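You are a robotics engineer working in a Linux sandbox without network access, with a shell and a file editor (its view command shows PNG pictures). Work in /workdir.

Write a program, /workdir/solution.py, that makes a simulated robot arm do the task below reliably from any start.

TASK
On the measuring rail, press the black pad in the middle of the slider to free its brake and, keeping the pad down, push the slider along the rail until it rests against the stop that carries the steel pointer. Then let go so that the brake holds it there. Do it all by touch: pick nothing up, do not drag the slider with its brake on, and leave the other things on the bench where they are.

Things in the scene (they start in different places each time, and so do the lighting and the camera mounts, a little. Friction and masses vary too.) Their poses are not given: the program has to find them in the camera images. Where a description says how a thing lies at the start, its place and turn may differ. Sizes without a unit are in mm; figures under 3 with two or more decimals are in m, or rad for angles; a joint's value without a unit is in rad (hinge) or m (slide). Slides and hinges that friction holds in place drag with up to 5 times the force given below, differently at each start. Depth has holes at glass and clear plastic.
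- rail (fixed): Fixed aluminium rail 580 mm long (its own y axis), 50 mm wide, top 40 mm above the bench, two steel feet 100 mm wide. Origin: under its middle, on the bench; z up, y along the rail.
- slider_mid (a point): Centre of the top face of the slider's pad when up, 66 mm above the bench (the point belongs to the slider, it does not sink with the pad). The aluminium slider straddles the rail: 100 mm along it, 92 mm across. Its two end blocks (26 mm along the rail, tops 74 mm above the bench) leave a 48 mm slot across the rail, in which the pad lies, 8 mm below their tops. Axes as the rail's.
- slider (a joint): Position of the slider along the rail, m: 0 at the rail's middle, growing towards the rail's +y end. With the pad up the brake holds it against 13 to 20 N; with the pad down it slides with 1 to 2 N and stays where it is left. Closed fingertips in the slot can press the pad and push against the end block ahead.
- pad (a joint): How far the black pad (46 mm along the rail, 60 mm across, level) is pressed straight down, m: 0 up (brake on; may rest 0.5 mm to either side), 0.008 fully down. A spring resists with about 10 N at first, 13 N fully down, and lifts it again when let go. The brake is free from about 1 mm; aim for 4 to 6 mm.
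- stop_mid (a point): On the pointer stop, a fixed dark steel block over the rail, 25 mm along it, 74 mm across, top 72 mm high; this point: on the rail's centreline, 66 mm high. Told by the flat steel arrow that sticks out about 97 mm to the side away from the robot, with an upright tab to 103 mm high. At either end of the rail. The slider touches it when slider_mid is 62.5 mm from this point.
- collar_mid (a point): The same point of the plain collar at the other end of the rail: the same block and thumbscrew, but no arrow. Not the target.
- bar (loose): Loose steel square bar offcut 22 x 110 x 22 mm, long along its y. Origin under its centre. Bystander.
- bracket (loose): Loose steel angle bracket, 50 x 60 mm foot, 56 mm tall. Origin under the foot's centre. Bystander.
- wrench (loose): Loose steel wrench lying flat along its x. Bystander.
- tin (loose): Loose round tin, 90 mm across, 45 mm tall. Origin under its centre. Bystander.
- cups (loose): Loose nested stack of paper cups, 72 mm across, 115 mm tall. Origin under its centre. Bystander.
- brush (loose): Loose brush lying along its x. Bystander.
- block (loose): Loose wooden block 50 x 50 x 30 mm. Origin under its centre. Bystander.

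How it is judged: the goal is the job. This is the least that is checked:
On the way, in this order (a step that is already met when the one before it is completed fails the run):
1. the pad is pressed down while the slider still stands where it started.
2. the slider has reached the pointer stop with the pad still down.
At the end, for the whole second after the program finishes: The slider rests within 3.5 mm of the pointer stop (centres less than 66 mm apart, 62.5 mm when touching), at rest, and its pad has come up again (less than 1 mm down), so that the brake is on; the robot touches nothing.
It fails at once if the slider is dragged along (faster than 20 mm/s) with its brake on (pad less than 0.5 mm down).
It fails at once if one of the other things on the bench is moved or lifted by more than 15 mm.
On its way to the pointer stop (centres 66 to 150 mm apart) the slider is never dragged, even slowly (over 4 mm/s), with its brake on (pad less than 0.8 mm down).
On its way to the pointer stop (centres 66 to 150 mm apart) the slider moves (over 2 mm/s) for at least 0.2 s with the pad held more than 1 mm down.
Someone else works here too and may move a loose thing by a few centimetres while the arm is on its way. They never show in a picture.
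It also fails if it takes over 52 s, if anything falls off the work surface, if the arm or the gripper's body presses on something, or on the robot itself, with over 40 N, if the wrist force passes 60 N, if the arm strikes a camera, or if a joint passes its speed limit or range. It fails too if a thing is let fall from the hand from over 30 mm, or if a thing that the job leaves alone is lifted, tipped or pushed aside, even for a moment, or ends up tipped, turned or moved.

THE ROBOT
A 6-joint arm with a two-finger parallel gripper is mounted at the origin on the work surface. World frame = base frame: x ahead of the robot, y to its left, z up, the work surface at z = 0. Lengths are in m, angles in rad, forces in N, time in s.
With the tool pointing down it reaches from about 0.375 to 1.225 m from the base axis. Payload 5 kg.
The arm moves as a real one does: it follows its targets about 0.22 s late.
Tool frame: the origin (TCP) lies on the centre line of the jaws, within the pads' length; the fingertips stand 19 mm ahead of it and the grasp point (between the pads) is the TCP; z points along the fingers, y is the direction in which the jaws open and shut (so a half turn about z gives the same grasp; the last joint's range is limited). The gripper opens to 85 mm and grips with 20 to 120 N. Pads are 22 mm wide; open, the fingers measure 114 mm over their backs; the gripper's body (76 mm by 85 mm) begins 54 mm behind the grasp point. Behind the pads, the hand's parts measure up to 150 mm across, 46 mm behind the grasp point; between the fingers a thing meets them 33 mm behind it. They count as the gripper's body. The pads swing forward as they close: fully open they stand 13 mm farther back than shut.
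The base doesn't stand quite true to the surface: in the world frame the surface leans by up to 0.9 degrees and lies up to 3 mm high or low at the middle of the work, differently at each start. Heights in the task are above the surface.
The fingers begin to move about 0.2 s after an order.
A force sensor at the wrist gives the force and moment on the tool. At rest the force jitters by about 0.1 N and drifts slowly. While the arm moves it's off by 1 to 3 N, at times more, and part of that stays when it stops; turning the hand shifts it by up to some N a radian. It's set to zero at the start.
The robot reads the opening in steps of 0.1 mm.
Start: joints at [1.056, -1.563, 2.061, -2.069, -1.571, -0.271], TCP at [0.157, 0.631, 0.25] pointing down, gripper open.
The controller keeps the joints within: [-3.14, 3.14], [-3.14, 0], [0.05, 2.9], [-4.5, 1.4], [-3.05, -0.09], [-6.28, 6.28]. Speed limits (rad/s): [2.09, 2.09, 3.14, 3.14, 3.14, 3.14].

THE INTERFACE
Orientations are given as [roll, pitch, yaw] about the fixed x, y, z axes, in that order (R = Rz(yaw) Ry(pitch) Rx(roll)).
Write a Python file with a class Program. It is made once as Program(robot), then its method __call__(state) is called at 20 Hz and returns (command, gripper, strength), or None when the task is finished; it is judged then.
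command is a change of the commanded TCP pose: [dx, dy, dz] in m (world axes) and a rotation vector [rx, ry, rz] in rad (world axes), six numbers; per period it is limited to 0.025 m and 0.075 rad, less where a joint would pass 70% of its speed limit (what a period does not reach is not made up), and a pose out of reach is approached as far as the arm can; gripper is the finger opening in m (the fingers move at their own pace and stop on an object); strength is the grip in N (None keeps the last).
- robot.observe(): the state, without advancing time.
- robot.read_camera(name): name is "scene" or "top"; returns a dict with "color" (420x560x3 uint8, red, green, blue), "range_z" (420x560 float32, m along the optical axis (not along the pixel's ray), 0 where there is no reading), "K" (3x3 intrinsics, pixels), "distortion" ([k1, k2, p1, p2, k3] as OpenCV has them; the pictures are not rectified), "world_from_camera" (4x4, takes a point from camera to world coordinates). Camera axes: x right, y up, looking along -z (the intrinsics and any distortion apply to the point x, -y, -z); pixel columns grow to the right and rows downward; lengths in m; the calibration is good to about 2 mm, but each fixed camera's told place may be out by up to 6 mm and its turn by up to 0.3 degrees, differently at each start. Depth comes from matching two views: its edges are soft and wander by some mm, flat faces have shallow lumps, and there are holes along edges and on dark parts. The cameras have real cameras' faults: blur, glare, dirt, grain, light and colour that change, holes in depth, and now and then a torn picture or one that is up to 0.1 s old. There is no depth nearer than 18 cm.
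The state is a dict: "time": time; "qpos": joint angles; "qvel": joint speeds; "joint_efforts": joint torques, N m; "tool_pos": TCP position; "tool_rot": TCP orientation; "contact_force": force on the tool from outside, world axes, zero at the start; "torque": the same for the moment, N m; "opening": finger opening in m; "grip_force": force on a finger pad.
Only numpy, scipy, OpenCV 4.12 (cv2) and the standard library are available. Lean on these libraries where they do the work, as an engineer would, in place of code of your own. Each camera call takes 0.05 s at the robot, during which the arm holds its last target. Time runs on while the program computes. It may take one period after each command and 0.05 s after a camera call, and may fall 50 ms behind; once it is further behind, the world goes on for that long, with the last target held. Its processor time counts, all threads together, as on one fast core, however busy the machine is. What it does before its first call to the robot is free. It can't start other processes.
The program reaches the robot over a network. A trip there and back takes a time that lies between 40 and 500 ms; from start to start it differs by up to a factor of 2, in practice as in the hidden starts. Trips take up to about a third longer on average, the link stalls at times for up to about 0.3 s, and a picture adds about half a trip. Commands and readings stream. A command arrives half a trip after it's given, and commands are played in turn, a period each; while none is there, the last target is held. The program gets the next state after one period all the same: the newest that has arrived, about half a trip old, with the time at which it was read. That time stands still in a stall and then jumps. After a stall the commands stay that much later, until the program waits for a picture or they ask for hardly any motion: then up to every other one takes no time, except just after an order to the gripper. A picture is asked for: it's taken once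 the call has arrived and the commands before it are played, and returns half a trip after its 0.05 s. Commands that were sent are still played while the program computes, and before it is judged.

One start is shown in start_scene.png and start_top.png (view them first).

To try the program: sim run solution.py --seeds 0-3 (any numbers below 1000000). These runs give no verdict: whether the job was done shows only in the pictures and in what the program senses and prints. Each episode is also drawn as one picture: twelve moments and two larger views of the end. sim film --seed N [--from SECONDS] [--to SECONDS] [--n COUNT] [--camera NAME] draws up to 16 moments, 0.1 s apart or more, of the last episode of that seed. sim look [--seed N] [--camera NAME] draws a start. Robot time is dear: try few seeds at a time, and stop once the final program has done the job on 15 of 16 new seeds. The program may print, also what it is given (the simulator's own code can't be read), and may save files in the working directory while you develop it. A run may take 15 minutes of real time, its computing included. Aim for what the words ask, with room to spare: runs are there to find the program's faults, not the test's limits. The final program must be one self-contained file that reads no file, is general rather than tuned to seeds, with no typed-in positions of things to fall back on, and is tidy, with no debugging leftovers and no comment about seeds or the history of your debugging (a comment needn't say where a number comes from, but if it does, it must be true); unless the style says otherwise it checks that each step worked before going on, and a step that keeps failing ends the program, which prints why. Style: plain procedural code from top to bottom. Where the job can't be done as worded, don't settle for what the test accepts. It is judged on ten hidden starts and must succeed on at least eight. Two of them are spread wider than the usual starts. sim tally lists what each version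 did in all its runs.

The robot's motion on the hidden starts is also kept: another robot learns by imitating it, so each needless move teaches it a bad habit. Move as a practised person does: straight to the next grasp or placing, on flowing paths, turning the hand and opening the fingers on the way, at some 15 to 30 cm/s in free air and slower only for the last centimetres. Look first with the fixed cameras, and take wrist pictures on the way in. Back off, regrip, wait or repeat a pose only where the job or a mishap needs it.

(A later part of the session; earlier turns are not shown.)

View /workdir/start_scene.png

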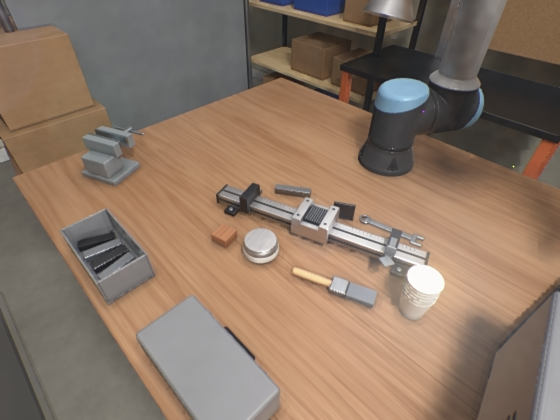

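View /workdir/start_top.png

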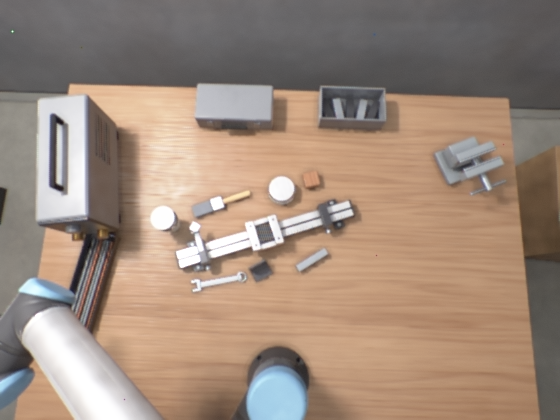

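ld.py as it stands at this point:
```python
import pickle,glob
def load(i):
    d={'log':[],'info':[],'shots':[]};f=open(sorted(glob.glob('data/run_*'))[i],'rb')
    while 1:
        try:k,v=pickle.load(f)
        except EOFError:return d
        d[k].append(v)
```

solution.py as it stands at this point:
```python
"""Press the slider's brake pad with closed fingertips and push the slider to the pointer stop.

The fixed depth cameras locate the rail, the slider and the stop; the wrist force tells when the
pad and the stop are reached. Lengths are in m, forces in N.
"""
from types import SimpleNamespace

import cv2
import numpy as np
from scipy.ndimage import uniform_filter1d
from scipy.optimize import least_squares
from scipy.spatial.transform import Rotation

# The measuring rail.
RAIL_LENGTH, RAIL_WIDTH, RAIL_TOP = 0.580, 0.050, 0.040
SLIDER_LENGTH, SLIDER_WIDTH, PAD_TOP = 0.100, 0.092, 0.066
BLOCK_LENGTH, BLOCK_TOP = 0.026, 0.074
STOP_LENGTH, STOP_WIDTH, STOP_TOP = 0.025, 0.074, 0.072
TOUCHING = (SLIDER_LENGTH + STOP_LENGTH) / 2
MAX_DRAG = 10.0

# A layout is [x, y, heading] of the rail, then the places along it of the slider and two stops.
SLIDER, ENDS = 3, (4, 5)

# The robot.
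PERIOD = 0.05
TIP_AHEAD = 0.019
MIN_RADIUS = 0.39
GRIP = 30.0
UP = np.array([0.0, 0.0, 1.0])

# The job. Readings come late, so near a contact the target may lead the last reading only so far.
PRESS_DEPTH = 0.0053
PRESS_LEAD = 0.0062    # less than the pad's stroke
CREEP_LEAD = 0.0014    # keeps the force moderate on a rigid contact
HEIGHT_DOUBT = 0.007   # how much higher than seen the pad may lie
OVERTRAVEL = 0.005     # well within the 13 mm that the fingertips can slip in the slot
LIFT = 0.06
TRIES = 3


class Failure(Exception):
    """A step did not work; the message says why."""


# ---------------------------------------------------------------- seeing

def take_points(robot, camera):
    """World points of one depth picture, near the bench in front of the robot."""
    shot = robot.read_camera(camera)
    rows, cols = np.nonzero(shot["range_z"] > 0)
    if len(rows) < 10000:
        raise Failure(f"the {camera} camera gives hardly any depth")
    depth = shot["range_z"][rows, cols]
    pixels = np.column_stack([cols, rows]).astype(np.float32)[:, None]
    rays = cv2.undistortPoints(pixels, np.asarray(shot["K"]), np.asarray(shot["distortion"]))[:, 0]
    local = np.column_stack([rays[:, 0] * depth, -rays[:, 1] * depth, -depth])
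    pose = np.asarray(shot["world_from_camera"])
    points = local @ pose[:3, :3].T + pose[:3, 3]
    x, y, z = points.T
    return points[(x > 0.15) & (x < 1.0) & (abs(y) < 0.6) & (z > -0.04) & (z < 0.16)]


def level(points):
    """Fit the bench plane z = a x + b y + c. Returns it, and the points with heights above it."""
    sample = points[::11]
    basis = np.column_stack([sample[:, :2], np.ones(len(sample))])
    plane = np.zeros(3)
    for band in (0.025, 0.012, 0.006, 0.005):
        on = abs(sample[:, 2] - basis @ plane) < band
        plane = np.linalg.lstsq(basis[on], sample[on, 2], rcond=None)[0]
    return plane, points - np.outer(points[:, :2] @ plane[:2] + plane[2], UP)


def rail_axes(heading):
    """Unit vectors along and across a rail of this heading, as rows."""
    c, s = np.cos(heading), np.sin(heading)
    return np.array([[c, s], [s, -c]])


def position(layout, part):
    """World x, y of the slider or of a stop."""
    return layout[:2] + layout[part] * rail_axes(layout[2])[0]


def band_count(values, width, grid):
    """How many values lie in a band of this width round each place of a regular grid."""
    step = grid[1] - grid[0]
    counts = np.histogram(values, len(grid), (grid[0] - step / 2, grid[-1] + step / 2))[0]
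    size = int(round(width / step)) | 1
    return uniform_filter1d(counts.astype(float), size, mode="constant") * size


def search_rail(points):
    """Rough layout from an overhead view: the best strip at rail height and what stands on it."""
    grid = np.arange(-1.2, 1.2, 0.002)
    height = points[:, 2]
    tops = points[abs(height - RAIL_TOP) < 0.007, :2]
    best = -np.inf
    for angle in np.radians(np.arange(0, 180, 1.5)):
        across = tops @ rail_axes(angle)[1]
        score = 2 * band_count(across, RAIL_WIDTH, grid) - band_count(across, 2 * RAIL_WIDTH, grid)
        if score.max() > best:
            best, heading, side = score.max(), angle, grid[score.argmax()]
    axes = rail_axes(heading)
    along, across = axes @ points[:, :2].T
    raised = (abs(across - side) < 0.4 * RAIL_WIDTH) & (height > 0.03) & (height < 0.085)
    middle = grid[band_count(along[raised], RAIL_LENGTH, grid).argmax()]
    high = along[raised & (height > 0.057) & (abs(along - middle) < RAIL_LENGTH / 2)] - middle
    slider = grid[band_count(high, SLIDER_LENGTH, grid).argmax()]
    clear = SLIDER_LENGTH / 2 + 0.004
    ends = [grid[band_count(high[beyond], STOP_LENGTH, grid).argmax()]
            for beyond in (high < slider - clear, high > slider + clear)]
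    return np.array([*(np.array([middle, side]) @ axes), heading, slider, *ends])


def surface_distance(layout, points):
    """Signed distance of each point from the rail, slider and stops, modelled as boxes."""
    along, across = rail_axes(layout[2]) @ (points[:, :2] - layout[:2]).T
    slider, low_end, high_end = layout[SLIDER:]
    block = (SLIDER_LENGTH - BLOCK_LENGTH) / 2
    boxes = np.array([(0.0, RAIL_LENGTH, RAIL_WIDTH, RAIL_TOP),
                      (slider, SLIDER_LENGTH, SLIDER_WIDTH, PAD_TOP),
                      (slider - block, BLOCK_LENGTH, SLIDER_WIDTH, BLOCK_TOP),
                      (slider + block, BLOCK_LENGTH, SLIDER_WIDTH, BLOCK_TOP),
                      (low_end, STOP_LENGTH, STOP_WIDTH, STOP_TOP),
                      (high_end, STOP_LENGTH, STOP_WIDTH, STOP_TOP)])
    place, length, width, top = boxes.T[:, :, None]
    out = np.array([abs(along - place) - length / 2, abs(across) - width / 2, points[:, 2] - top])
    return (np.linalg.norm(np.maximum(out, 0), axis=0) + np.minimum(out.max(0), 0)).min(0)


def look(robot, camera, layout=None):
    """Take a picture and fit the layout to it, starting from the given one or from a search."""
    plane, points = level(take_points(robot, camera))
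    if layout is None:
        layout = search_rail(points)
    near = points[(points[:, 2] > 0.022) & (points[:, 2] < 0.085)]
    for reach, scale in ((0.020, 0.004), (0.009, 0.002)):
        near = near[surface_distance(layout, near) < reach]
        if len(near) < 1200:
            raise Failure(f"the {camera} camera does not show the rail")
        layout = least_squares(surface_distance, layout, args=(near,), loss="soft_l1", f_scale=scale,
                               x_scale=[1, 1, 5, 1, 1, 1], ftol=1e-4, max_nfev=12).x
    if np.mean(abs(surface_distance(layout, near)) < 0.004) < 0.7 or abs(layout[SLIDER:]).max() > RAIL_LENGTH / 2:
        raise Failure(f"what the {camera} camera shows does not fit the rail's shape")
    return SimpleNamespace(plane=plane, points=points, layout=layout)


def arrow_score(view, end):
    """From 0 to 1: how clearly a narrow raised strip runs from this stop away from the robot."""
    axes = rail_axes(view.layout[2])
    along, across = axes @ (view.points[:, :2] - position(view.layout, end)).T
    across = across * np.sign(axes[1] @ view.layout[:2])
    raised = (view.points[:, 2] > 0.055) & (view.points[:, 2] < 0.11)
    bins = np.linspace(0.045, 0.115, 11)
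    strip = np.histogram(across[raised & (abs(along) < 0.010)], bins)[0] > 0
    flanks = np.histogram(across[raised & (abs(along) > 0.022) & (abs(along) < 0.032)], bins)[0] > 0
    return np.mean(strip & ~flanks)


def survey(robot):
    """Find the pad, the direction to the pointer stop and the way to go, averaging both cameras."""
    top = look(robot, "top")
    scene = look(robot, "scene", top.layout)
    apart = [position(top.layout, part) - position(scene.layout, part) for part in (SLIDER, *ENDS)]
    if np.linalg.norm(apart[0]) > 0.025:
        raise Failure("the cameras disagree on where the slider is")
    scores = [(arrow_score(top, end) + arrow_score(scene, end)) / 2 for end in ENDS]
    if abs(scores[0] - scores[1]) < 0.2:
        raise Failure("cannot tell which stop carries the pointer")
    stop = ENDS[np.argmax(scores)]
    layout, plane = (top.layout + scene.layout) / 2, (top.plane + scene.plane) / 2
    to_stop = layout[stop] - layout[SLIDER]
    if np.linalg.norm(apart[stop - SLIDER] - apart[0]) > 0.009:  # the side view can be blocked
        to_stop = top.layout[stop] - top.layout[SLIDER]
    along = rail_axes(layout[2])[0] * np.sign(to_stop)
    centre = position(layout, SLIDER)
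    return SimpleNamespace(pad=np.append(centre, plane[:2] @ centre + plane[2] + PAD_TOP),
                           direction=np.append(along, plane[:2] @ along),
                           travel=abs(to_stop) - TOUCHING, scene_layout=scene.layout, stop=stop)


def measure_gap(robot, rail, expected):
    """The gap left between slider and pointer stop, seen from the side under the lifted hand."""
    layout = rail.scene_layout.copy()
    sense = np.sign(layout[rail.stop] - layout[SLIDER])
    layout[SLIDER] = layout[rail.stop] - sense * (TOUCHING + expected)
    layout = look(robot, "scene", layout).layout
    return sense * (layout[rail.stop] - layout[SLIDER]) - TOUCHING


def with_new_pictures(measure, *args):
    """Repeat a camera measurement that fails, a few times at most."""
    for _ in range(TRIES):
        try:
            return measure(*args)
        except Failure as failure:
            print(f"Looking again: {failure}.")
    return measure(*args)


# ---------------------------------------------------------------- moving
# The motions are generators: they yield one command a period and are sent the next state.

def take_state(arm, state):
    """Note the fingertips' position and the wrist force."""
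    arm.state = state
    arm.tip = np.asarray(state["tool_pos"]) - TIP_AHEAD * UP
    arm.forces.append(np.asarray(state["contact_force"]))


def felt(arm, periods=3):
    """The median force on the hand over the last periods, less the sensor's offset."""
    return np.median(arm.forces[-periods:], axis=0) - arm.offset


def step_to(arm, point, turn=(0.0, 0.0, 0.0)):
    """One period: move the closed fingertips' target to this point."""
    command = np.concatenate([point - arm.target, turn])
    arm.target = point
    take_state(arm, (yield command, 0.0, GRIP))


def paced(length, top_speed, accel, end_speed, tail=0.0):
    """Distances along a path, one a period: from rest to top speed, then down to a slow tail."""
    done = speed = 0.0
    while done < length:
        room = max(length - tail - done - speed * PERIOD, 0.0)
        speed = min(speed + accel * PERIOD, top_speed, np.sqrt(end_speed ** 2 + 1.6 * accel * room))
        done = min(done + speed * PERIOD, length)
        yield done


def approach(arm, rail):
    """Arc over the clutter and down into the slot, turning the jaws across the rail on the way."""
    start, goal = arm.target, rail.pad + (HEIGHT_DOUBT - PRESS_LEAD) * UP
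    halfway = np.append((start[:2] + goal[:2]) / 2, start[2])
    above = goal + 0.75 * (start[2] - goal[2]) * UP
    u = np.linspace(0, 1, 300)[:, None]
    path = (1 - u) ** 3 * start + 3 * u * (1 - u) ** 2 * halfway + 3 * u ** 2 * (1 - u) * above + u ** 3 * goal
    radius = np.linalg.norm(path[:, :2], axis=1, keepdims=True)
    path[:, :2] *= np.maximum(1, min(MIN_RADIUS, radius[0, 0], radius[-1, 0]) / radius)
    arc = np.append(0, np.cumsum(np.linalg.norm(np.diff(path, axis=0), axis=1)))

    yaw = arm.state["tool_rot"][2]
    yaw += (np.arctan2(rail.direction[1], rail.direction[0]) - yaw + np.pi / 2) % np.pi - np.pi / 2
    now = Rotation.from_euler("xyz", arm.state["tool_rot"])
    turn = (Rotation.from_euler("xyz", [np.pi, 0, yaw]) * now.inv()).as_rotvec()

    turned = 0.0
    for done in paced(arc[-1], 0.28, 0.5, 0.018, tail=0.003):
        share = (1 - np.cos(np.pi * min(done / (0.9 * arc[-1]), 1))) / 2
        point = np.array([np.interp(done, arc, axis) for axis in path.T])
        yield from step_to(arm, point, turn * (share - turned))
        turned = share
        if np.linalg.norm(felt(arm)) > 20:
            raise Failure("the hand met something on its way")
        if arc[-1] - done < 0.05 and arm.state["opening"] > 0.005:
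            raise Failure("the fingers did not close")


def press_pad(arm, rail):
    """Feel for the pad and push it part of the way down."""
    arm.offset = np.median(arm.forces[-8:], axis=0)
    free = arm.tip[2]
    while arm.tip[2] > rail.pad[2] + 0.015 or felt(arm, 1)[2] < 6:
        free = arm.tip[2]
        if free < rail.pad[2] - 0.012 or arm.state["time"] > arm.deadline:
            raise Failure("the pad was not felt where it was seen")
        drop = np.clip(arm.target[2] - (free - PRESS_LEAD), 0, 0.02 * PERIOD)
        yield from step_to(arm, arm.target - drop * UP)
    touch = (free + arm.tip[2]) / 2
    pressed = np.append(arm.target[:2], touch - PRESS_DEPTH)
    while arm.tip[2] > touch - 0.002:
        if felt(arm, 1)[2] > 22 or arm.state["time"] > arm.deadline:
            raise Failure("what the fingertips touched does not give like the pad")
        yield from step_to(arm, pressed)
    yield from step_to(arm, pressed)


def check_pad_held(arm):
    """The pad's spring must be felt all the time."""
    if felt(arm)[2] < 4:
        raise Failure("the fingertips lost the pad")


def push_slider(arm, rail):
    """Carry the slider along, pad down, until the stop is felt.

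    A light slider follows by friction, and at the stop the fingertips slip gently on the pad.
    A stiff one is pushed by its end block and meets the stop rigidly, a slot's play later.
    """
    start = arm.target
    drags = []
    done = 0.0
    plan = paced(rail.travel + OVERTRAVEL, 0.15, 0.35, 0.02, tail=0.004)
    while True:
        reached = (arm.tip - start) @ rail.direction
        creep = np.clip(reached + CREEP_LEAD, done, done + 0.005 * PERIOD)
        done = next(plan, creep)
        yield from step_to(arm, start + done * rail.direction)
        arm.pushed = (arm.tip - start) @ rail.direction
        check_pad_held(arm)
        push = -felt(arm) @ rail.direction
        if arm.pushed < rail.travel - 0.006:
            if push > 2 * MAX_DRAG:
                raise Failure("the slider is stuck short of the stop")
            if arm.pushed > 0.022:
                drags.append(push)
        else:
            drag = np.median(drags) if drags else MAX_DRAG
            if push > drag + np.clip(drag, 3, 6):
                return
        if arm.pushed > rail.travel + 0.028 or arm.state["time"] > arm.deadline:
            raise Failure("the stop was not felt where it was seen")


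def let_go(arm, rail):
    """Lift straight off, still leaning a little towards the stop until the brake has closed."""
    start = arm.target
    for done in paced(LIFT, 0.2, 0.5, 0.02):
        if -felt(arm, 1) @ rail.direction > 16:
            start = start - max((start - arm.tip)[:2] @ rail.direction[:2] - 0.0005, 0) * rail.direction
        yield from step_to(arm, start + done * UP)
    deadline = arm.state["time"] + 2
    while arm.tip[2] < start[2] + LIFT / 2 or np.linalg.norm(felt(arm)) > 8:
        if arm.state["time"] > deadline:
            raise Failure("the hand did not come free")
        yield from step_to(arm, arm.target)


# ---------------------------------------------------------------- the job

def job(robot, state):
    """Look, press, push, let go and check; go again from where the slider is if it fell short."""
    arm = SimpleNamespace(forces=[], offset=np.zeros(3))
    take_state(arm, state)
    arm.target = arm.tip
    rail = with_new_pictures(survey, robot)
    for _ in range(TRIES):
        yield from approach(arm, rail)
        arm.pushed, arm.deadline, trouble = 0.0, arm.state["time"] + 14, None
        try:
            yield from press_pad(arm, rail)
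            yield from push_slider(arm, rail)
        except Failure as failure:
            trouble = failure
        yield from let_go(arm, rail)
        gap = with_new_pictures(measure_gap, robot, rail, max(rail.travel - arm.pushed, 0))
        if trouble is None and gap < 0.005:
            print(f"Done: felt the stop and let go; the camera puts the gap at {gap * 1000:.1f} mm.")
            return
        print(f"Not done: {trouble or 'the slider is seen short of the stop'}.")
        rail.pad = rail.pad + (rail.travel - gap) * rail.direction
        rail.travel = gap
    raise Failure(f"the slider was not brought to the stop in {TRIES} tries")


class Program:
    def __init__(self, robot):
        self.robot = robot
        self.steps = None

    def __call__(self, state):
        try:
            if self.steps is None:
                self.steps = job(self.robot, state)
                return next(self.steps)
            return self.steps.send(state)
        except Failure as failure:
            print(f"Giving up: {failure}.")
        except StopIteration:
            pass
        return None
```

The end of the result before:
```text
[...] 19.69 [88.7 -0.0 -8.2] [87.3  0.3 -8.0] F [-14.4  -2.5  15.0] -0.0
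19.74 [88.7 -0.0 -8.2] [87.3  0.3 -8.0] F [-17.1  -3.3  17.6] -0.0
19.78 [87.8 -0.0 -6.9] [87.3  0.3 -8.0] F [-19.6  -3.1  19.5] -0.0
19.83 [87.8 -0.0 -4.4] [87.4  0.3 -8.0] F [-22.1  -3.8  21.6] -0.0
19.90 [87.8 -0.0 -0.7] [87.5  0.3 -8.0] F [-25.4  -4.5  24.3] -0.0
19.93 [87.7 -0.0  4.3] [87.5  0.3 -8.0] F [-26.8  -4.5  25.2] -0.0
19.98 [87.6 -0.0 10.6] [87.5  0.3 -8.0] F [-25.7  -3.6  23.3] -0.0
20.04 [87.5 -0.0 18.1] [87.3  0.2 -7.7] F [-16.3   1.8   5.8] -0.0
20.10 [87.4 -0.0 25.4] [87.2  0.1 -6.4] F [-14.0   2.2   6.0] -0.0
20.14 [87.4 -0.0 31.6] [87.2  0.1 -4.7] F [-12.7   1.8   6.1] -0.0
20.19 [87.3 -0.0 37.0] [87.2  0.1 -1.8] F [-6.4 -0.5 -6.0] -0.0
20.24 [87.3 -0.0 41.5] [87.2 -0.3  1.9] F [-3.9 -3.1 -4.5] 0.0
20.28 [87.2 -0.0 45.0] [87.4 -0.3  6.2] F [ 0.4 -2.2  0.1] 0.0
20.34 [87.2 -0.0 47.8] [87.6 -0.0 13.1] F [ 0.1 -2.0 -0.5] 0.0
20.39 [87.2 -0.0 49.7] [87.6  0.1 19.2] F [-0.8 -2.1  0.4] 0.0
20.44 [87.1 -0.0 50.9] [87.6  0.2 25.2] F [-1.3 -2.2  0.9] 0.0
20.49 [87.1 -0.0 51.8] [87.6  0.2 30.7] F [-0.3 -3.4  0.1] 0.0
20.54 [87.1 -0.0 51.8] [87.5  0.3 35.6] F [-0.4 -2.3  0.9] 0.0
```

```bash
cd /workdir; cat > v3.py <<'E'
from solution import *
from ld import load
import sys
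class R:
    def __init__(s,f): s.f=f
    def read_camera(s,n): return s.f
rows=[]
for i in map(int,sys.argv[1:]):
    d=load(i);r=d['info'][0];row=[]
    for k,(n,f) in enumerate(d['shots'][1:3]):
        l=r.scene_layout.copy()
        if k: l[3]=l[r.stop]-np.sign(l[r.stop]-l[3])*TOUCHING
        v=look(R(f),'scene',l);print(i,k,np.round(v.layout*1e3,1),r.stop,np.round(l[3]*1e3,1))
        a,c=rail_axes(v.layout[2])@(v.points[:,:2]-v.layout[:2]).T;h=v.points[:,2]
        a0=v.layout[3]
        im=np.full((360,900,3),255,np.uint8)
        m=(abs(c)<.03)
        for x,y in zip(a[m],h[m]): cv2.circle(im,(int(450+(x-a0)*4000),int(350-y*3000)),1,(0,0,0),-1)
        for p,L,T in ((a0,.1,.074),(v.layout[r.stop],.025,.072)):
            cv2.rectangle(im,(int(450+(p-L/2-a0)*4000),int(350-T*3000)),(int(450+(p+L/2-a0)*4000),350),(0,0,255))
        row.append(im)
    rows.append(np.hstack(row))
cv2.imwrite('a.png',np.vstack(rows))
E
python v3.py -4 -3 -2 -1
```

View /workdir/a.png

```text
-4 0 [ 446.8   32.6 1663.1  -47.2 -182.1  221.4] 4 -47.2
-4 1 [ 446.8   33.  1662.6 -121.5 -189.7  221.4] 4 -119.6
-3 0 [ 479.4   -5.7 1108.2    8.7 -200.   209.7] 4 8.7
-3 1 [ 479.3   -4.8 1105.9 -139.1 -210.4  208.8] 4 -137.5
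-2 0 [ 565.9    8.3 2004.4   23.9 -229.7  195.8] 4 23.8
-2 1 [ 565.6    8.4 2001.4 -168.  -235.7  195.5] 4 -167.3
-1 0 [ 552.    42.7 1701.8    4.7 -225.4  195. ] 4 4.6
-1 1 [ 551.8   42.8 1701.3 -164.9 -230.6  195. ] 4 -162.9
```

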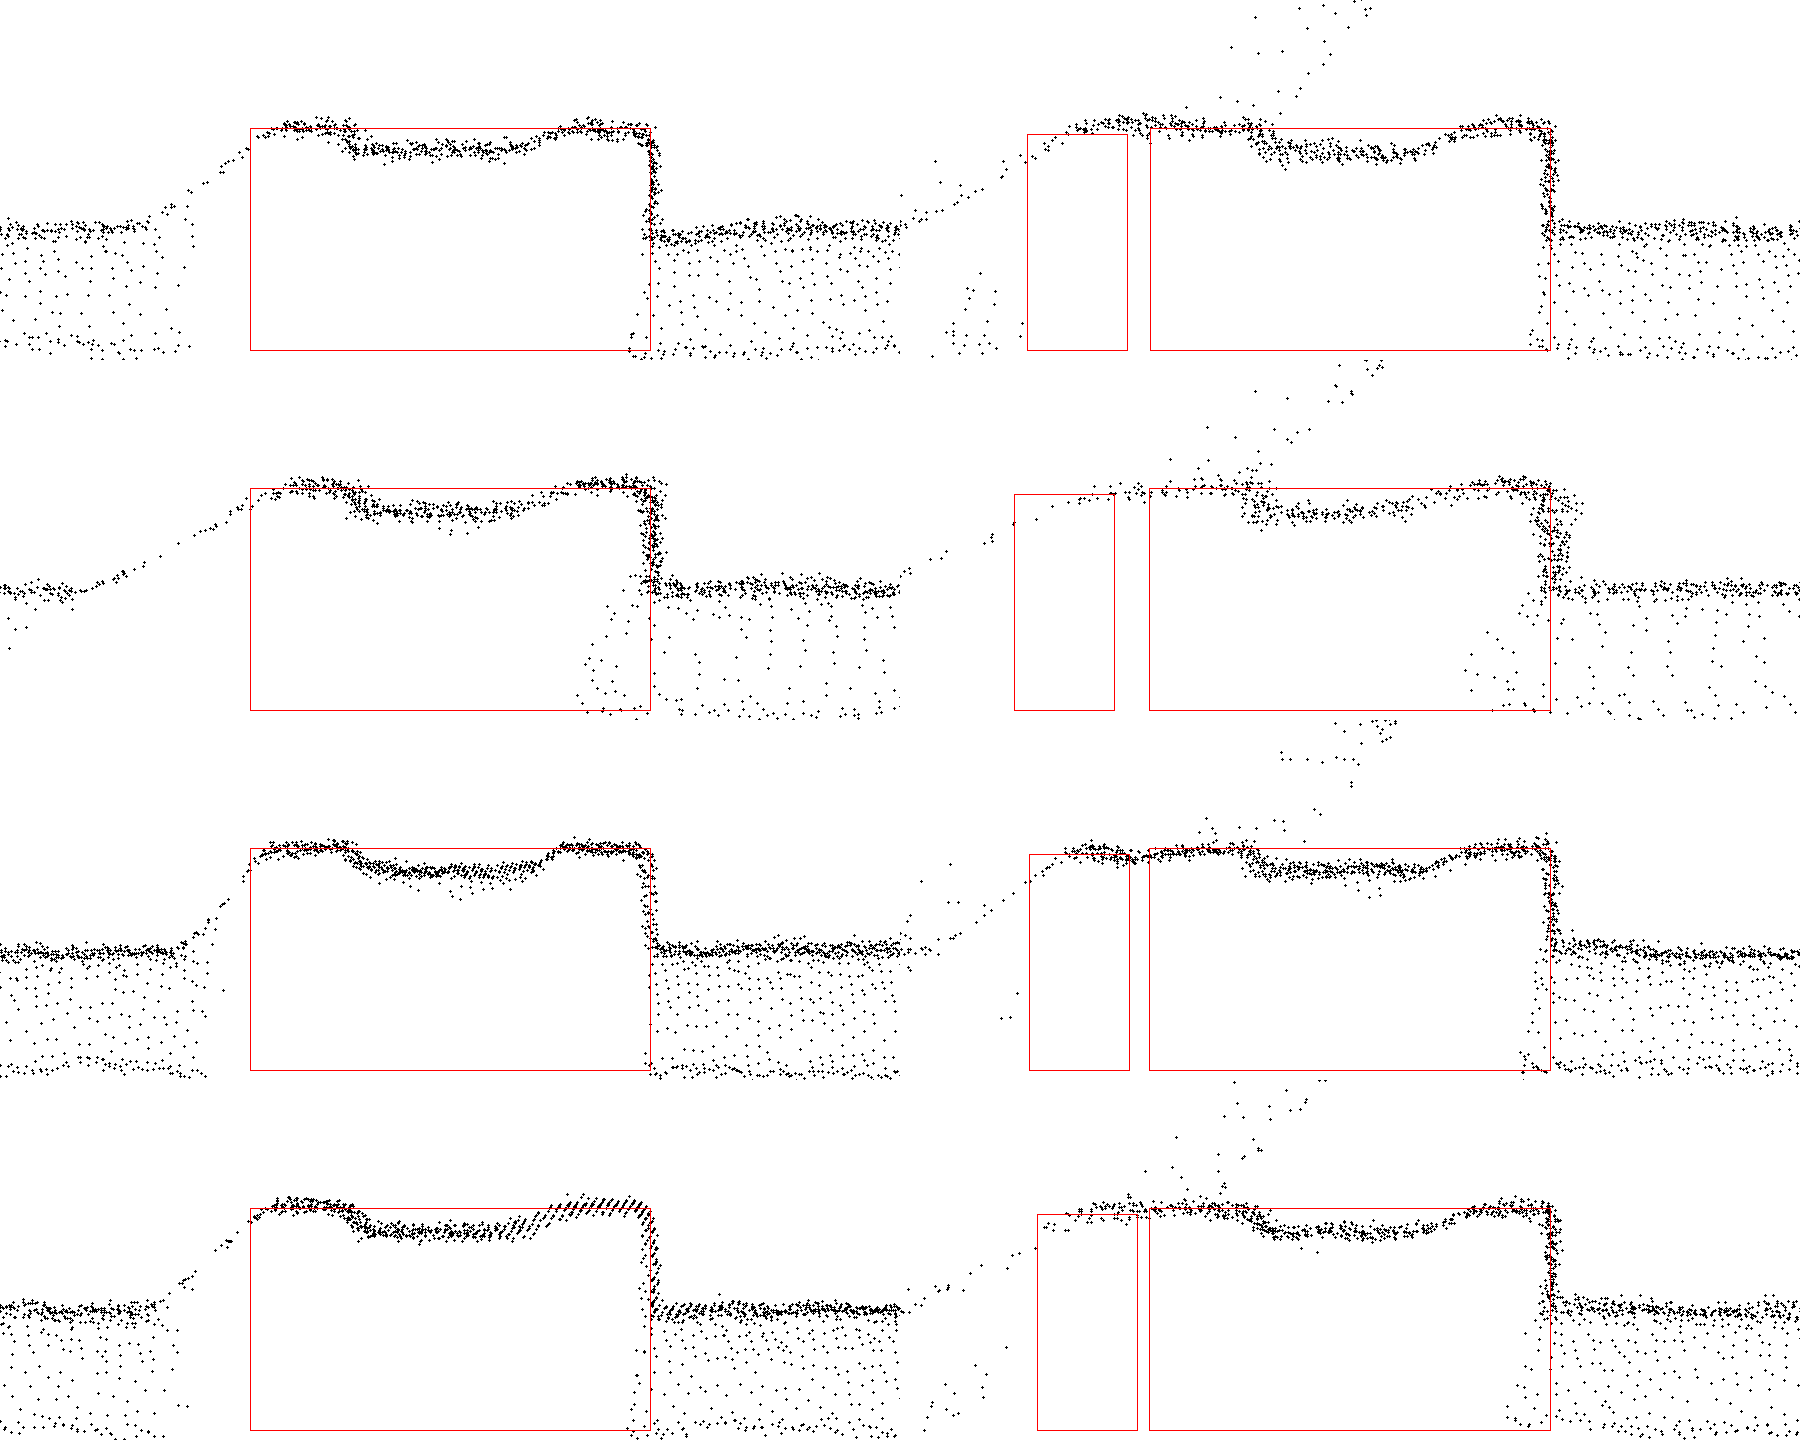

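```bash
cd /workdir; python - <<'E'
s=open('solution.py').read()
s=s.replace('''    """The gap left between slider and pointer stop, seen from the side under the lifted hand."""
''','''    """The gap left between slider and pointer stop, seen from the side under the lifted hand.

    The slider may hide the stop by now, so the stop's place is the one from the survey.
    """
''')
s=s.replace('''    layout = look(robot, "scene", layout).layout
    return sense * (layout[rail.stop] - layout[SLIDER]) - TOUCHING
''','''    slider = position(look(robot, "scene", layout).layout, SLIDER)
    return sense * (position(layout, rail.stop) - slider) @ rail_axes(layout[2])[0] - TOUCHING
''')
s=s.replace("    drags = []\n","").replace("drags.append","arm.drags.append").replace("np.median(drags) if drags","np.median(arm.drags) if arm.drags").replace("forces=[], offset","forces=[], drags=[], offset")
s=s.replace('''    for reach, scale in ((0.020, 0.004), (0.009, 0.002)):''','''    for reach, loss, scale in ((0.020, "soft_l1", 0.004), (0.009, "cauchy", 0.002)):''').replace('loss="soft_l1", f_scale','loss=loss, f_scale')
open('solution.py','w').write(s)
E
cat > summ.py <<'E'
from solution import *
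from ld import load
import sys
class R:
    def __init__(s,f): s.f=list(f)
    def read_camera(s,n): return s.f.pop(0)[1]
for i in range(-int(sys.argv[1]),0):
    d=load(i);r=d['info'][0];L=d['log']
    tip=np.array([s['tool_pos'] for s,o in L])-[0,0,.019];F=np.array([s['contact_force'] for s,o in L]);t=np.array([s['time'] for s,o in L])
    a=(tip-r.pad)@r.direction;z=tip[:,2]-r.pad[2]-a*r.direction[2]
    k=np.argmax((F[:,2]>6)&(z<.015));off=np.median(F[k-6:k-1],0);G=F-off;p=-G@r.direction
    e=k+np.argmax(G[k:,2]<4);zc=(z[k]+z[k-1])/2
    m=np.arange(k,e);mid=m[(a[m]>.022)&(a[m]<r.travel-.006)];dr=np.median(p[mid])
    ks=m[np.argmax((p[m]>dr+3)&(a[m]>r.travel-.008))]
    R_=R(d['shots']);r2=survey(R_);g=measure_gap(R_,r2,0)
    print(f'end{r.stop} r {np.hypot(*r.pad[:2]):.2f} trav {r.travel*1e3:.0f}/{r2.travel*1e3:.1f} padz {zc*1e3:+.1f} depth {(zc-z[mid].max())*1e3:.1f}..{(zc-z[mid].min())*1e3:.1f} Fz {G[mid,2].min():.1f}..{G[mid,2].max():.1f} offz {off[2]:+.1f} drag {dr:.1f}({p[mid].min():.1f}..{p[mid].max():.1f}) stop@{(a[ks]-r.travel)*1e3:+.1f} left@{(a[e]-r.travel)*1e3:+.1f} Fend {np.median(p[ks:e]):.1f}/{p[m].max():.1f} lift-off {((z[e]+z[e-1])/2-zc)*1e3:+.1f} gap {g*1e3:+.1f} t {t[k]:.1f} {t[ks]:.1f} {t[-1]:.1f}')
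E
python summ.py 4; cat solution.py wrap.py > dev.py; sim run dev.py --seeds 5,6,9,11,15; python summ.py 5
```

```text
end4 r 0.46 trav 73/72.6 padz -2.3 depth 5.0..5.1 Fz 11.3..12.6 offz +0.1 drag 4.2(3.6..4.9) stop@+2.5 left@+4.8 Fend 10.5/11.4 lift-off -0.3 gap -1.6 t 4.4 5.9 20.5
end4 r 0.49 trav 147/147.5 padz +1.3 depth 5.0..5.2 Fz 10.9..13.3 offz +0.0 drag 5.7(4.0..6.6) stop@-0.1 left@+4.9 Fend 11.8/13.4 lift-off +2.5 gap -0.8 t 4.6 6.6 24.9
end4 r 0.55 trav 191/190.5 padz +1.6 depth 5.1..5.2 Fz 10.8..13.8 offz +0.1 drag 8.0(6.6..9.1) stop@+2.2 left@+5.0 Fend 13.3/14.9 lift-off +1.9 gap -0.6 t 4.5 7.0 20.0
end4 r 0.55 trav 168/167.9 padz -3.4 depth 5.0..5.2 Fz 10.8..13.4 offz +0.1 drag 8.2(6.5..9.9) stop@+3.1 left@+13.4 Fend 12.0/22.0 lift-off -1.9 gap -1.7 t 4.6 6.8 11.5
seed 5: ran (8.77 s, 0.07 s of it while the program computed)
  peaks (forces smoothed over 0.04 s; joint_speed as a share of its limit): {'wrist_N': 17.14, 'joint_speed': 0.3}
  printed:
    Done: felt the stop and let go; the camera puts the gap at -0.4 mm.
seed 6: ran (9.8 s, 0.06 s of it while the program computed)
  peaks (forces smoothed over 0.04 s; joint_speed as a share of its limit): {'wrist_N': 18.14, 'joint_speed': 0.35}
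  printed:
    Done: felt the stop and let go; the camera puts the gap at 0.2 mm.
seed 9: ran (8.72 s, 0.05 s of it while the program computed)
  peaks (forces smoothed over 0.04 s; joint_speed as a share of its limit): {'wrist_N': 16.5, 'joint_speed': 0.28}
  printed:
    Done: felt the stop and let go; the camera puts the gap at 1.2 mm.
seed 11: ran (9.35 s, 0.05 s of it while the program computed)
  peaks (forces smoothed over 0.04 s; joint_speed as a share of its limit): {'wrist_N': 16.56, 'joint_speed': 0.34}
  printed:
    Done: felt the stop and let go; the camera puts the gap at 1.0 mm.
seed 15: ran (11.69 s, 0.08 s of it while the program computed)
  peaks (forces smoothed over 0.04 s; joint_speed as a share of its limit): {'wrist_N': 26.84, 'joint_speed': 0.31}
  printed:
    Done: felt the stop and let go; the camera puts the gap at 1.6 mm.
seed 5 drawn, picture: /workdir/pics/film_27_5.png
seed 6 drawn, picture: /workdir/pics/film_27_6.png
seed 9 drawn, picture: /workdir/pics/film_27_9.png
seed 11 drawn, picture: /workdir/pics/film_27_11.png
seed 15 drawn, picture: /workdir/pics/film_27_15.png
5 run
end5 r 0.50 trav 91/91.3 padz -2.1 depth 5.0..5.0 Fz 11.4..13.5 offz +0.2 drag 3.1(2.1..4.2) stop@+0.4 left@+4.6 Fend 12.1/13.4 lift-off +0.1 gap -0.4 t 4.7 6.4 7.2
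end5 r 0.58 trav 134/133.7 padz +2.1 depth 5.0..5.1 Fz 11.4..12.9 offz -0.1 drag 2.9(2.0..4.7) stop@-0.0 left@+4.7 Fend 10.8/11.9 lift-off +0.2 gap +1.2 t 4.4 6.3 7.1
end5 r 0.44 trav 104/103.8 padz -0.9 depth 4.8..4.9 Fz 10.1..13.3 offz +0.0 drag 7.5(5.9..8.5) stop@+1.6 left@+6.5 Fend 12.4/14.6 lift-off -0.1 gap +0.2 t 4.2 5.9 8.3
end5 r 0.47 trav 184/184.5 padz -1.7 depth 4.8..5.0 Fz 10.7..12.8 offz +0.2 drag 5.0(2.8..6.7) stop@-0.1 left@+4.5 Fend 11.0/12.1 lift-off -0.3 gap +1.0 t 4.7 6.9 7.8
end5 r 0.52 trav 81/81.5 padz +3.8 depth 5.1..5.2 Fz 10.3..12.7 offz -0.0 drag 6.2(5.1..7.4) stop@+0.9 left@+11.2 Fend 11.4/23.1 lift-off -4.5 gap +1.6 t 4.3 5.8 10.0
```

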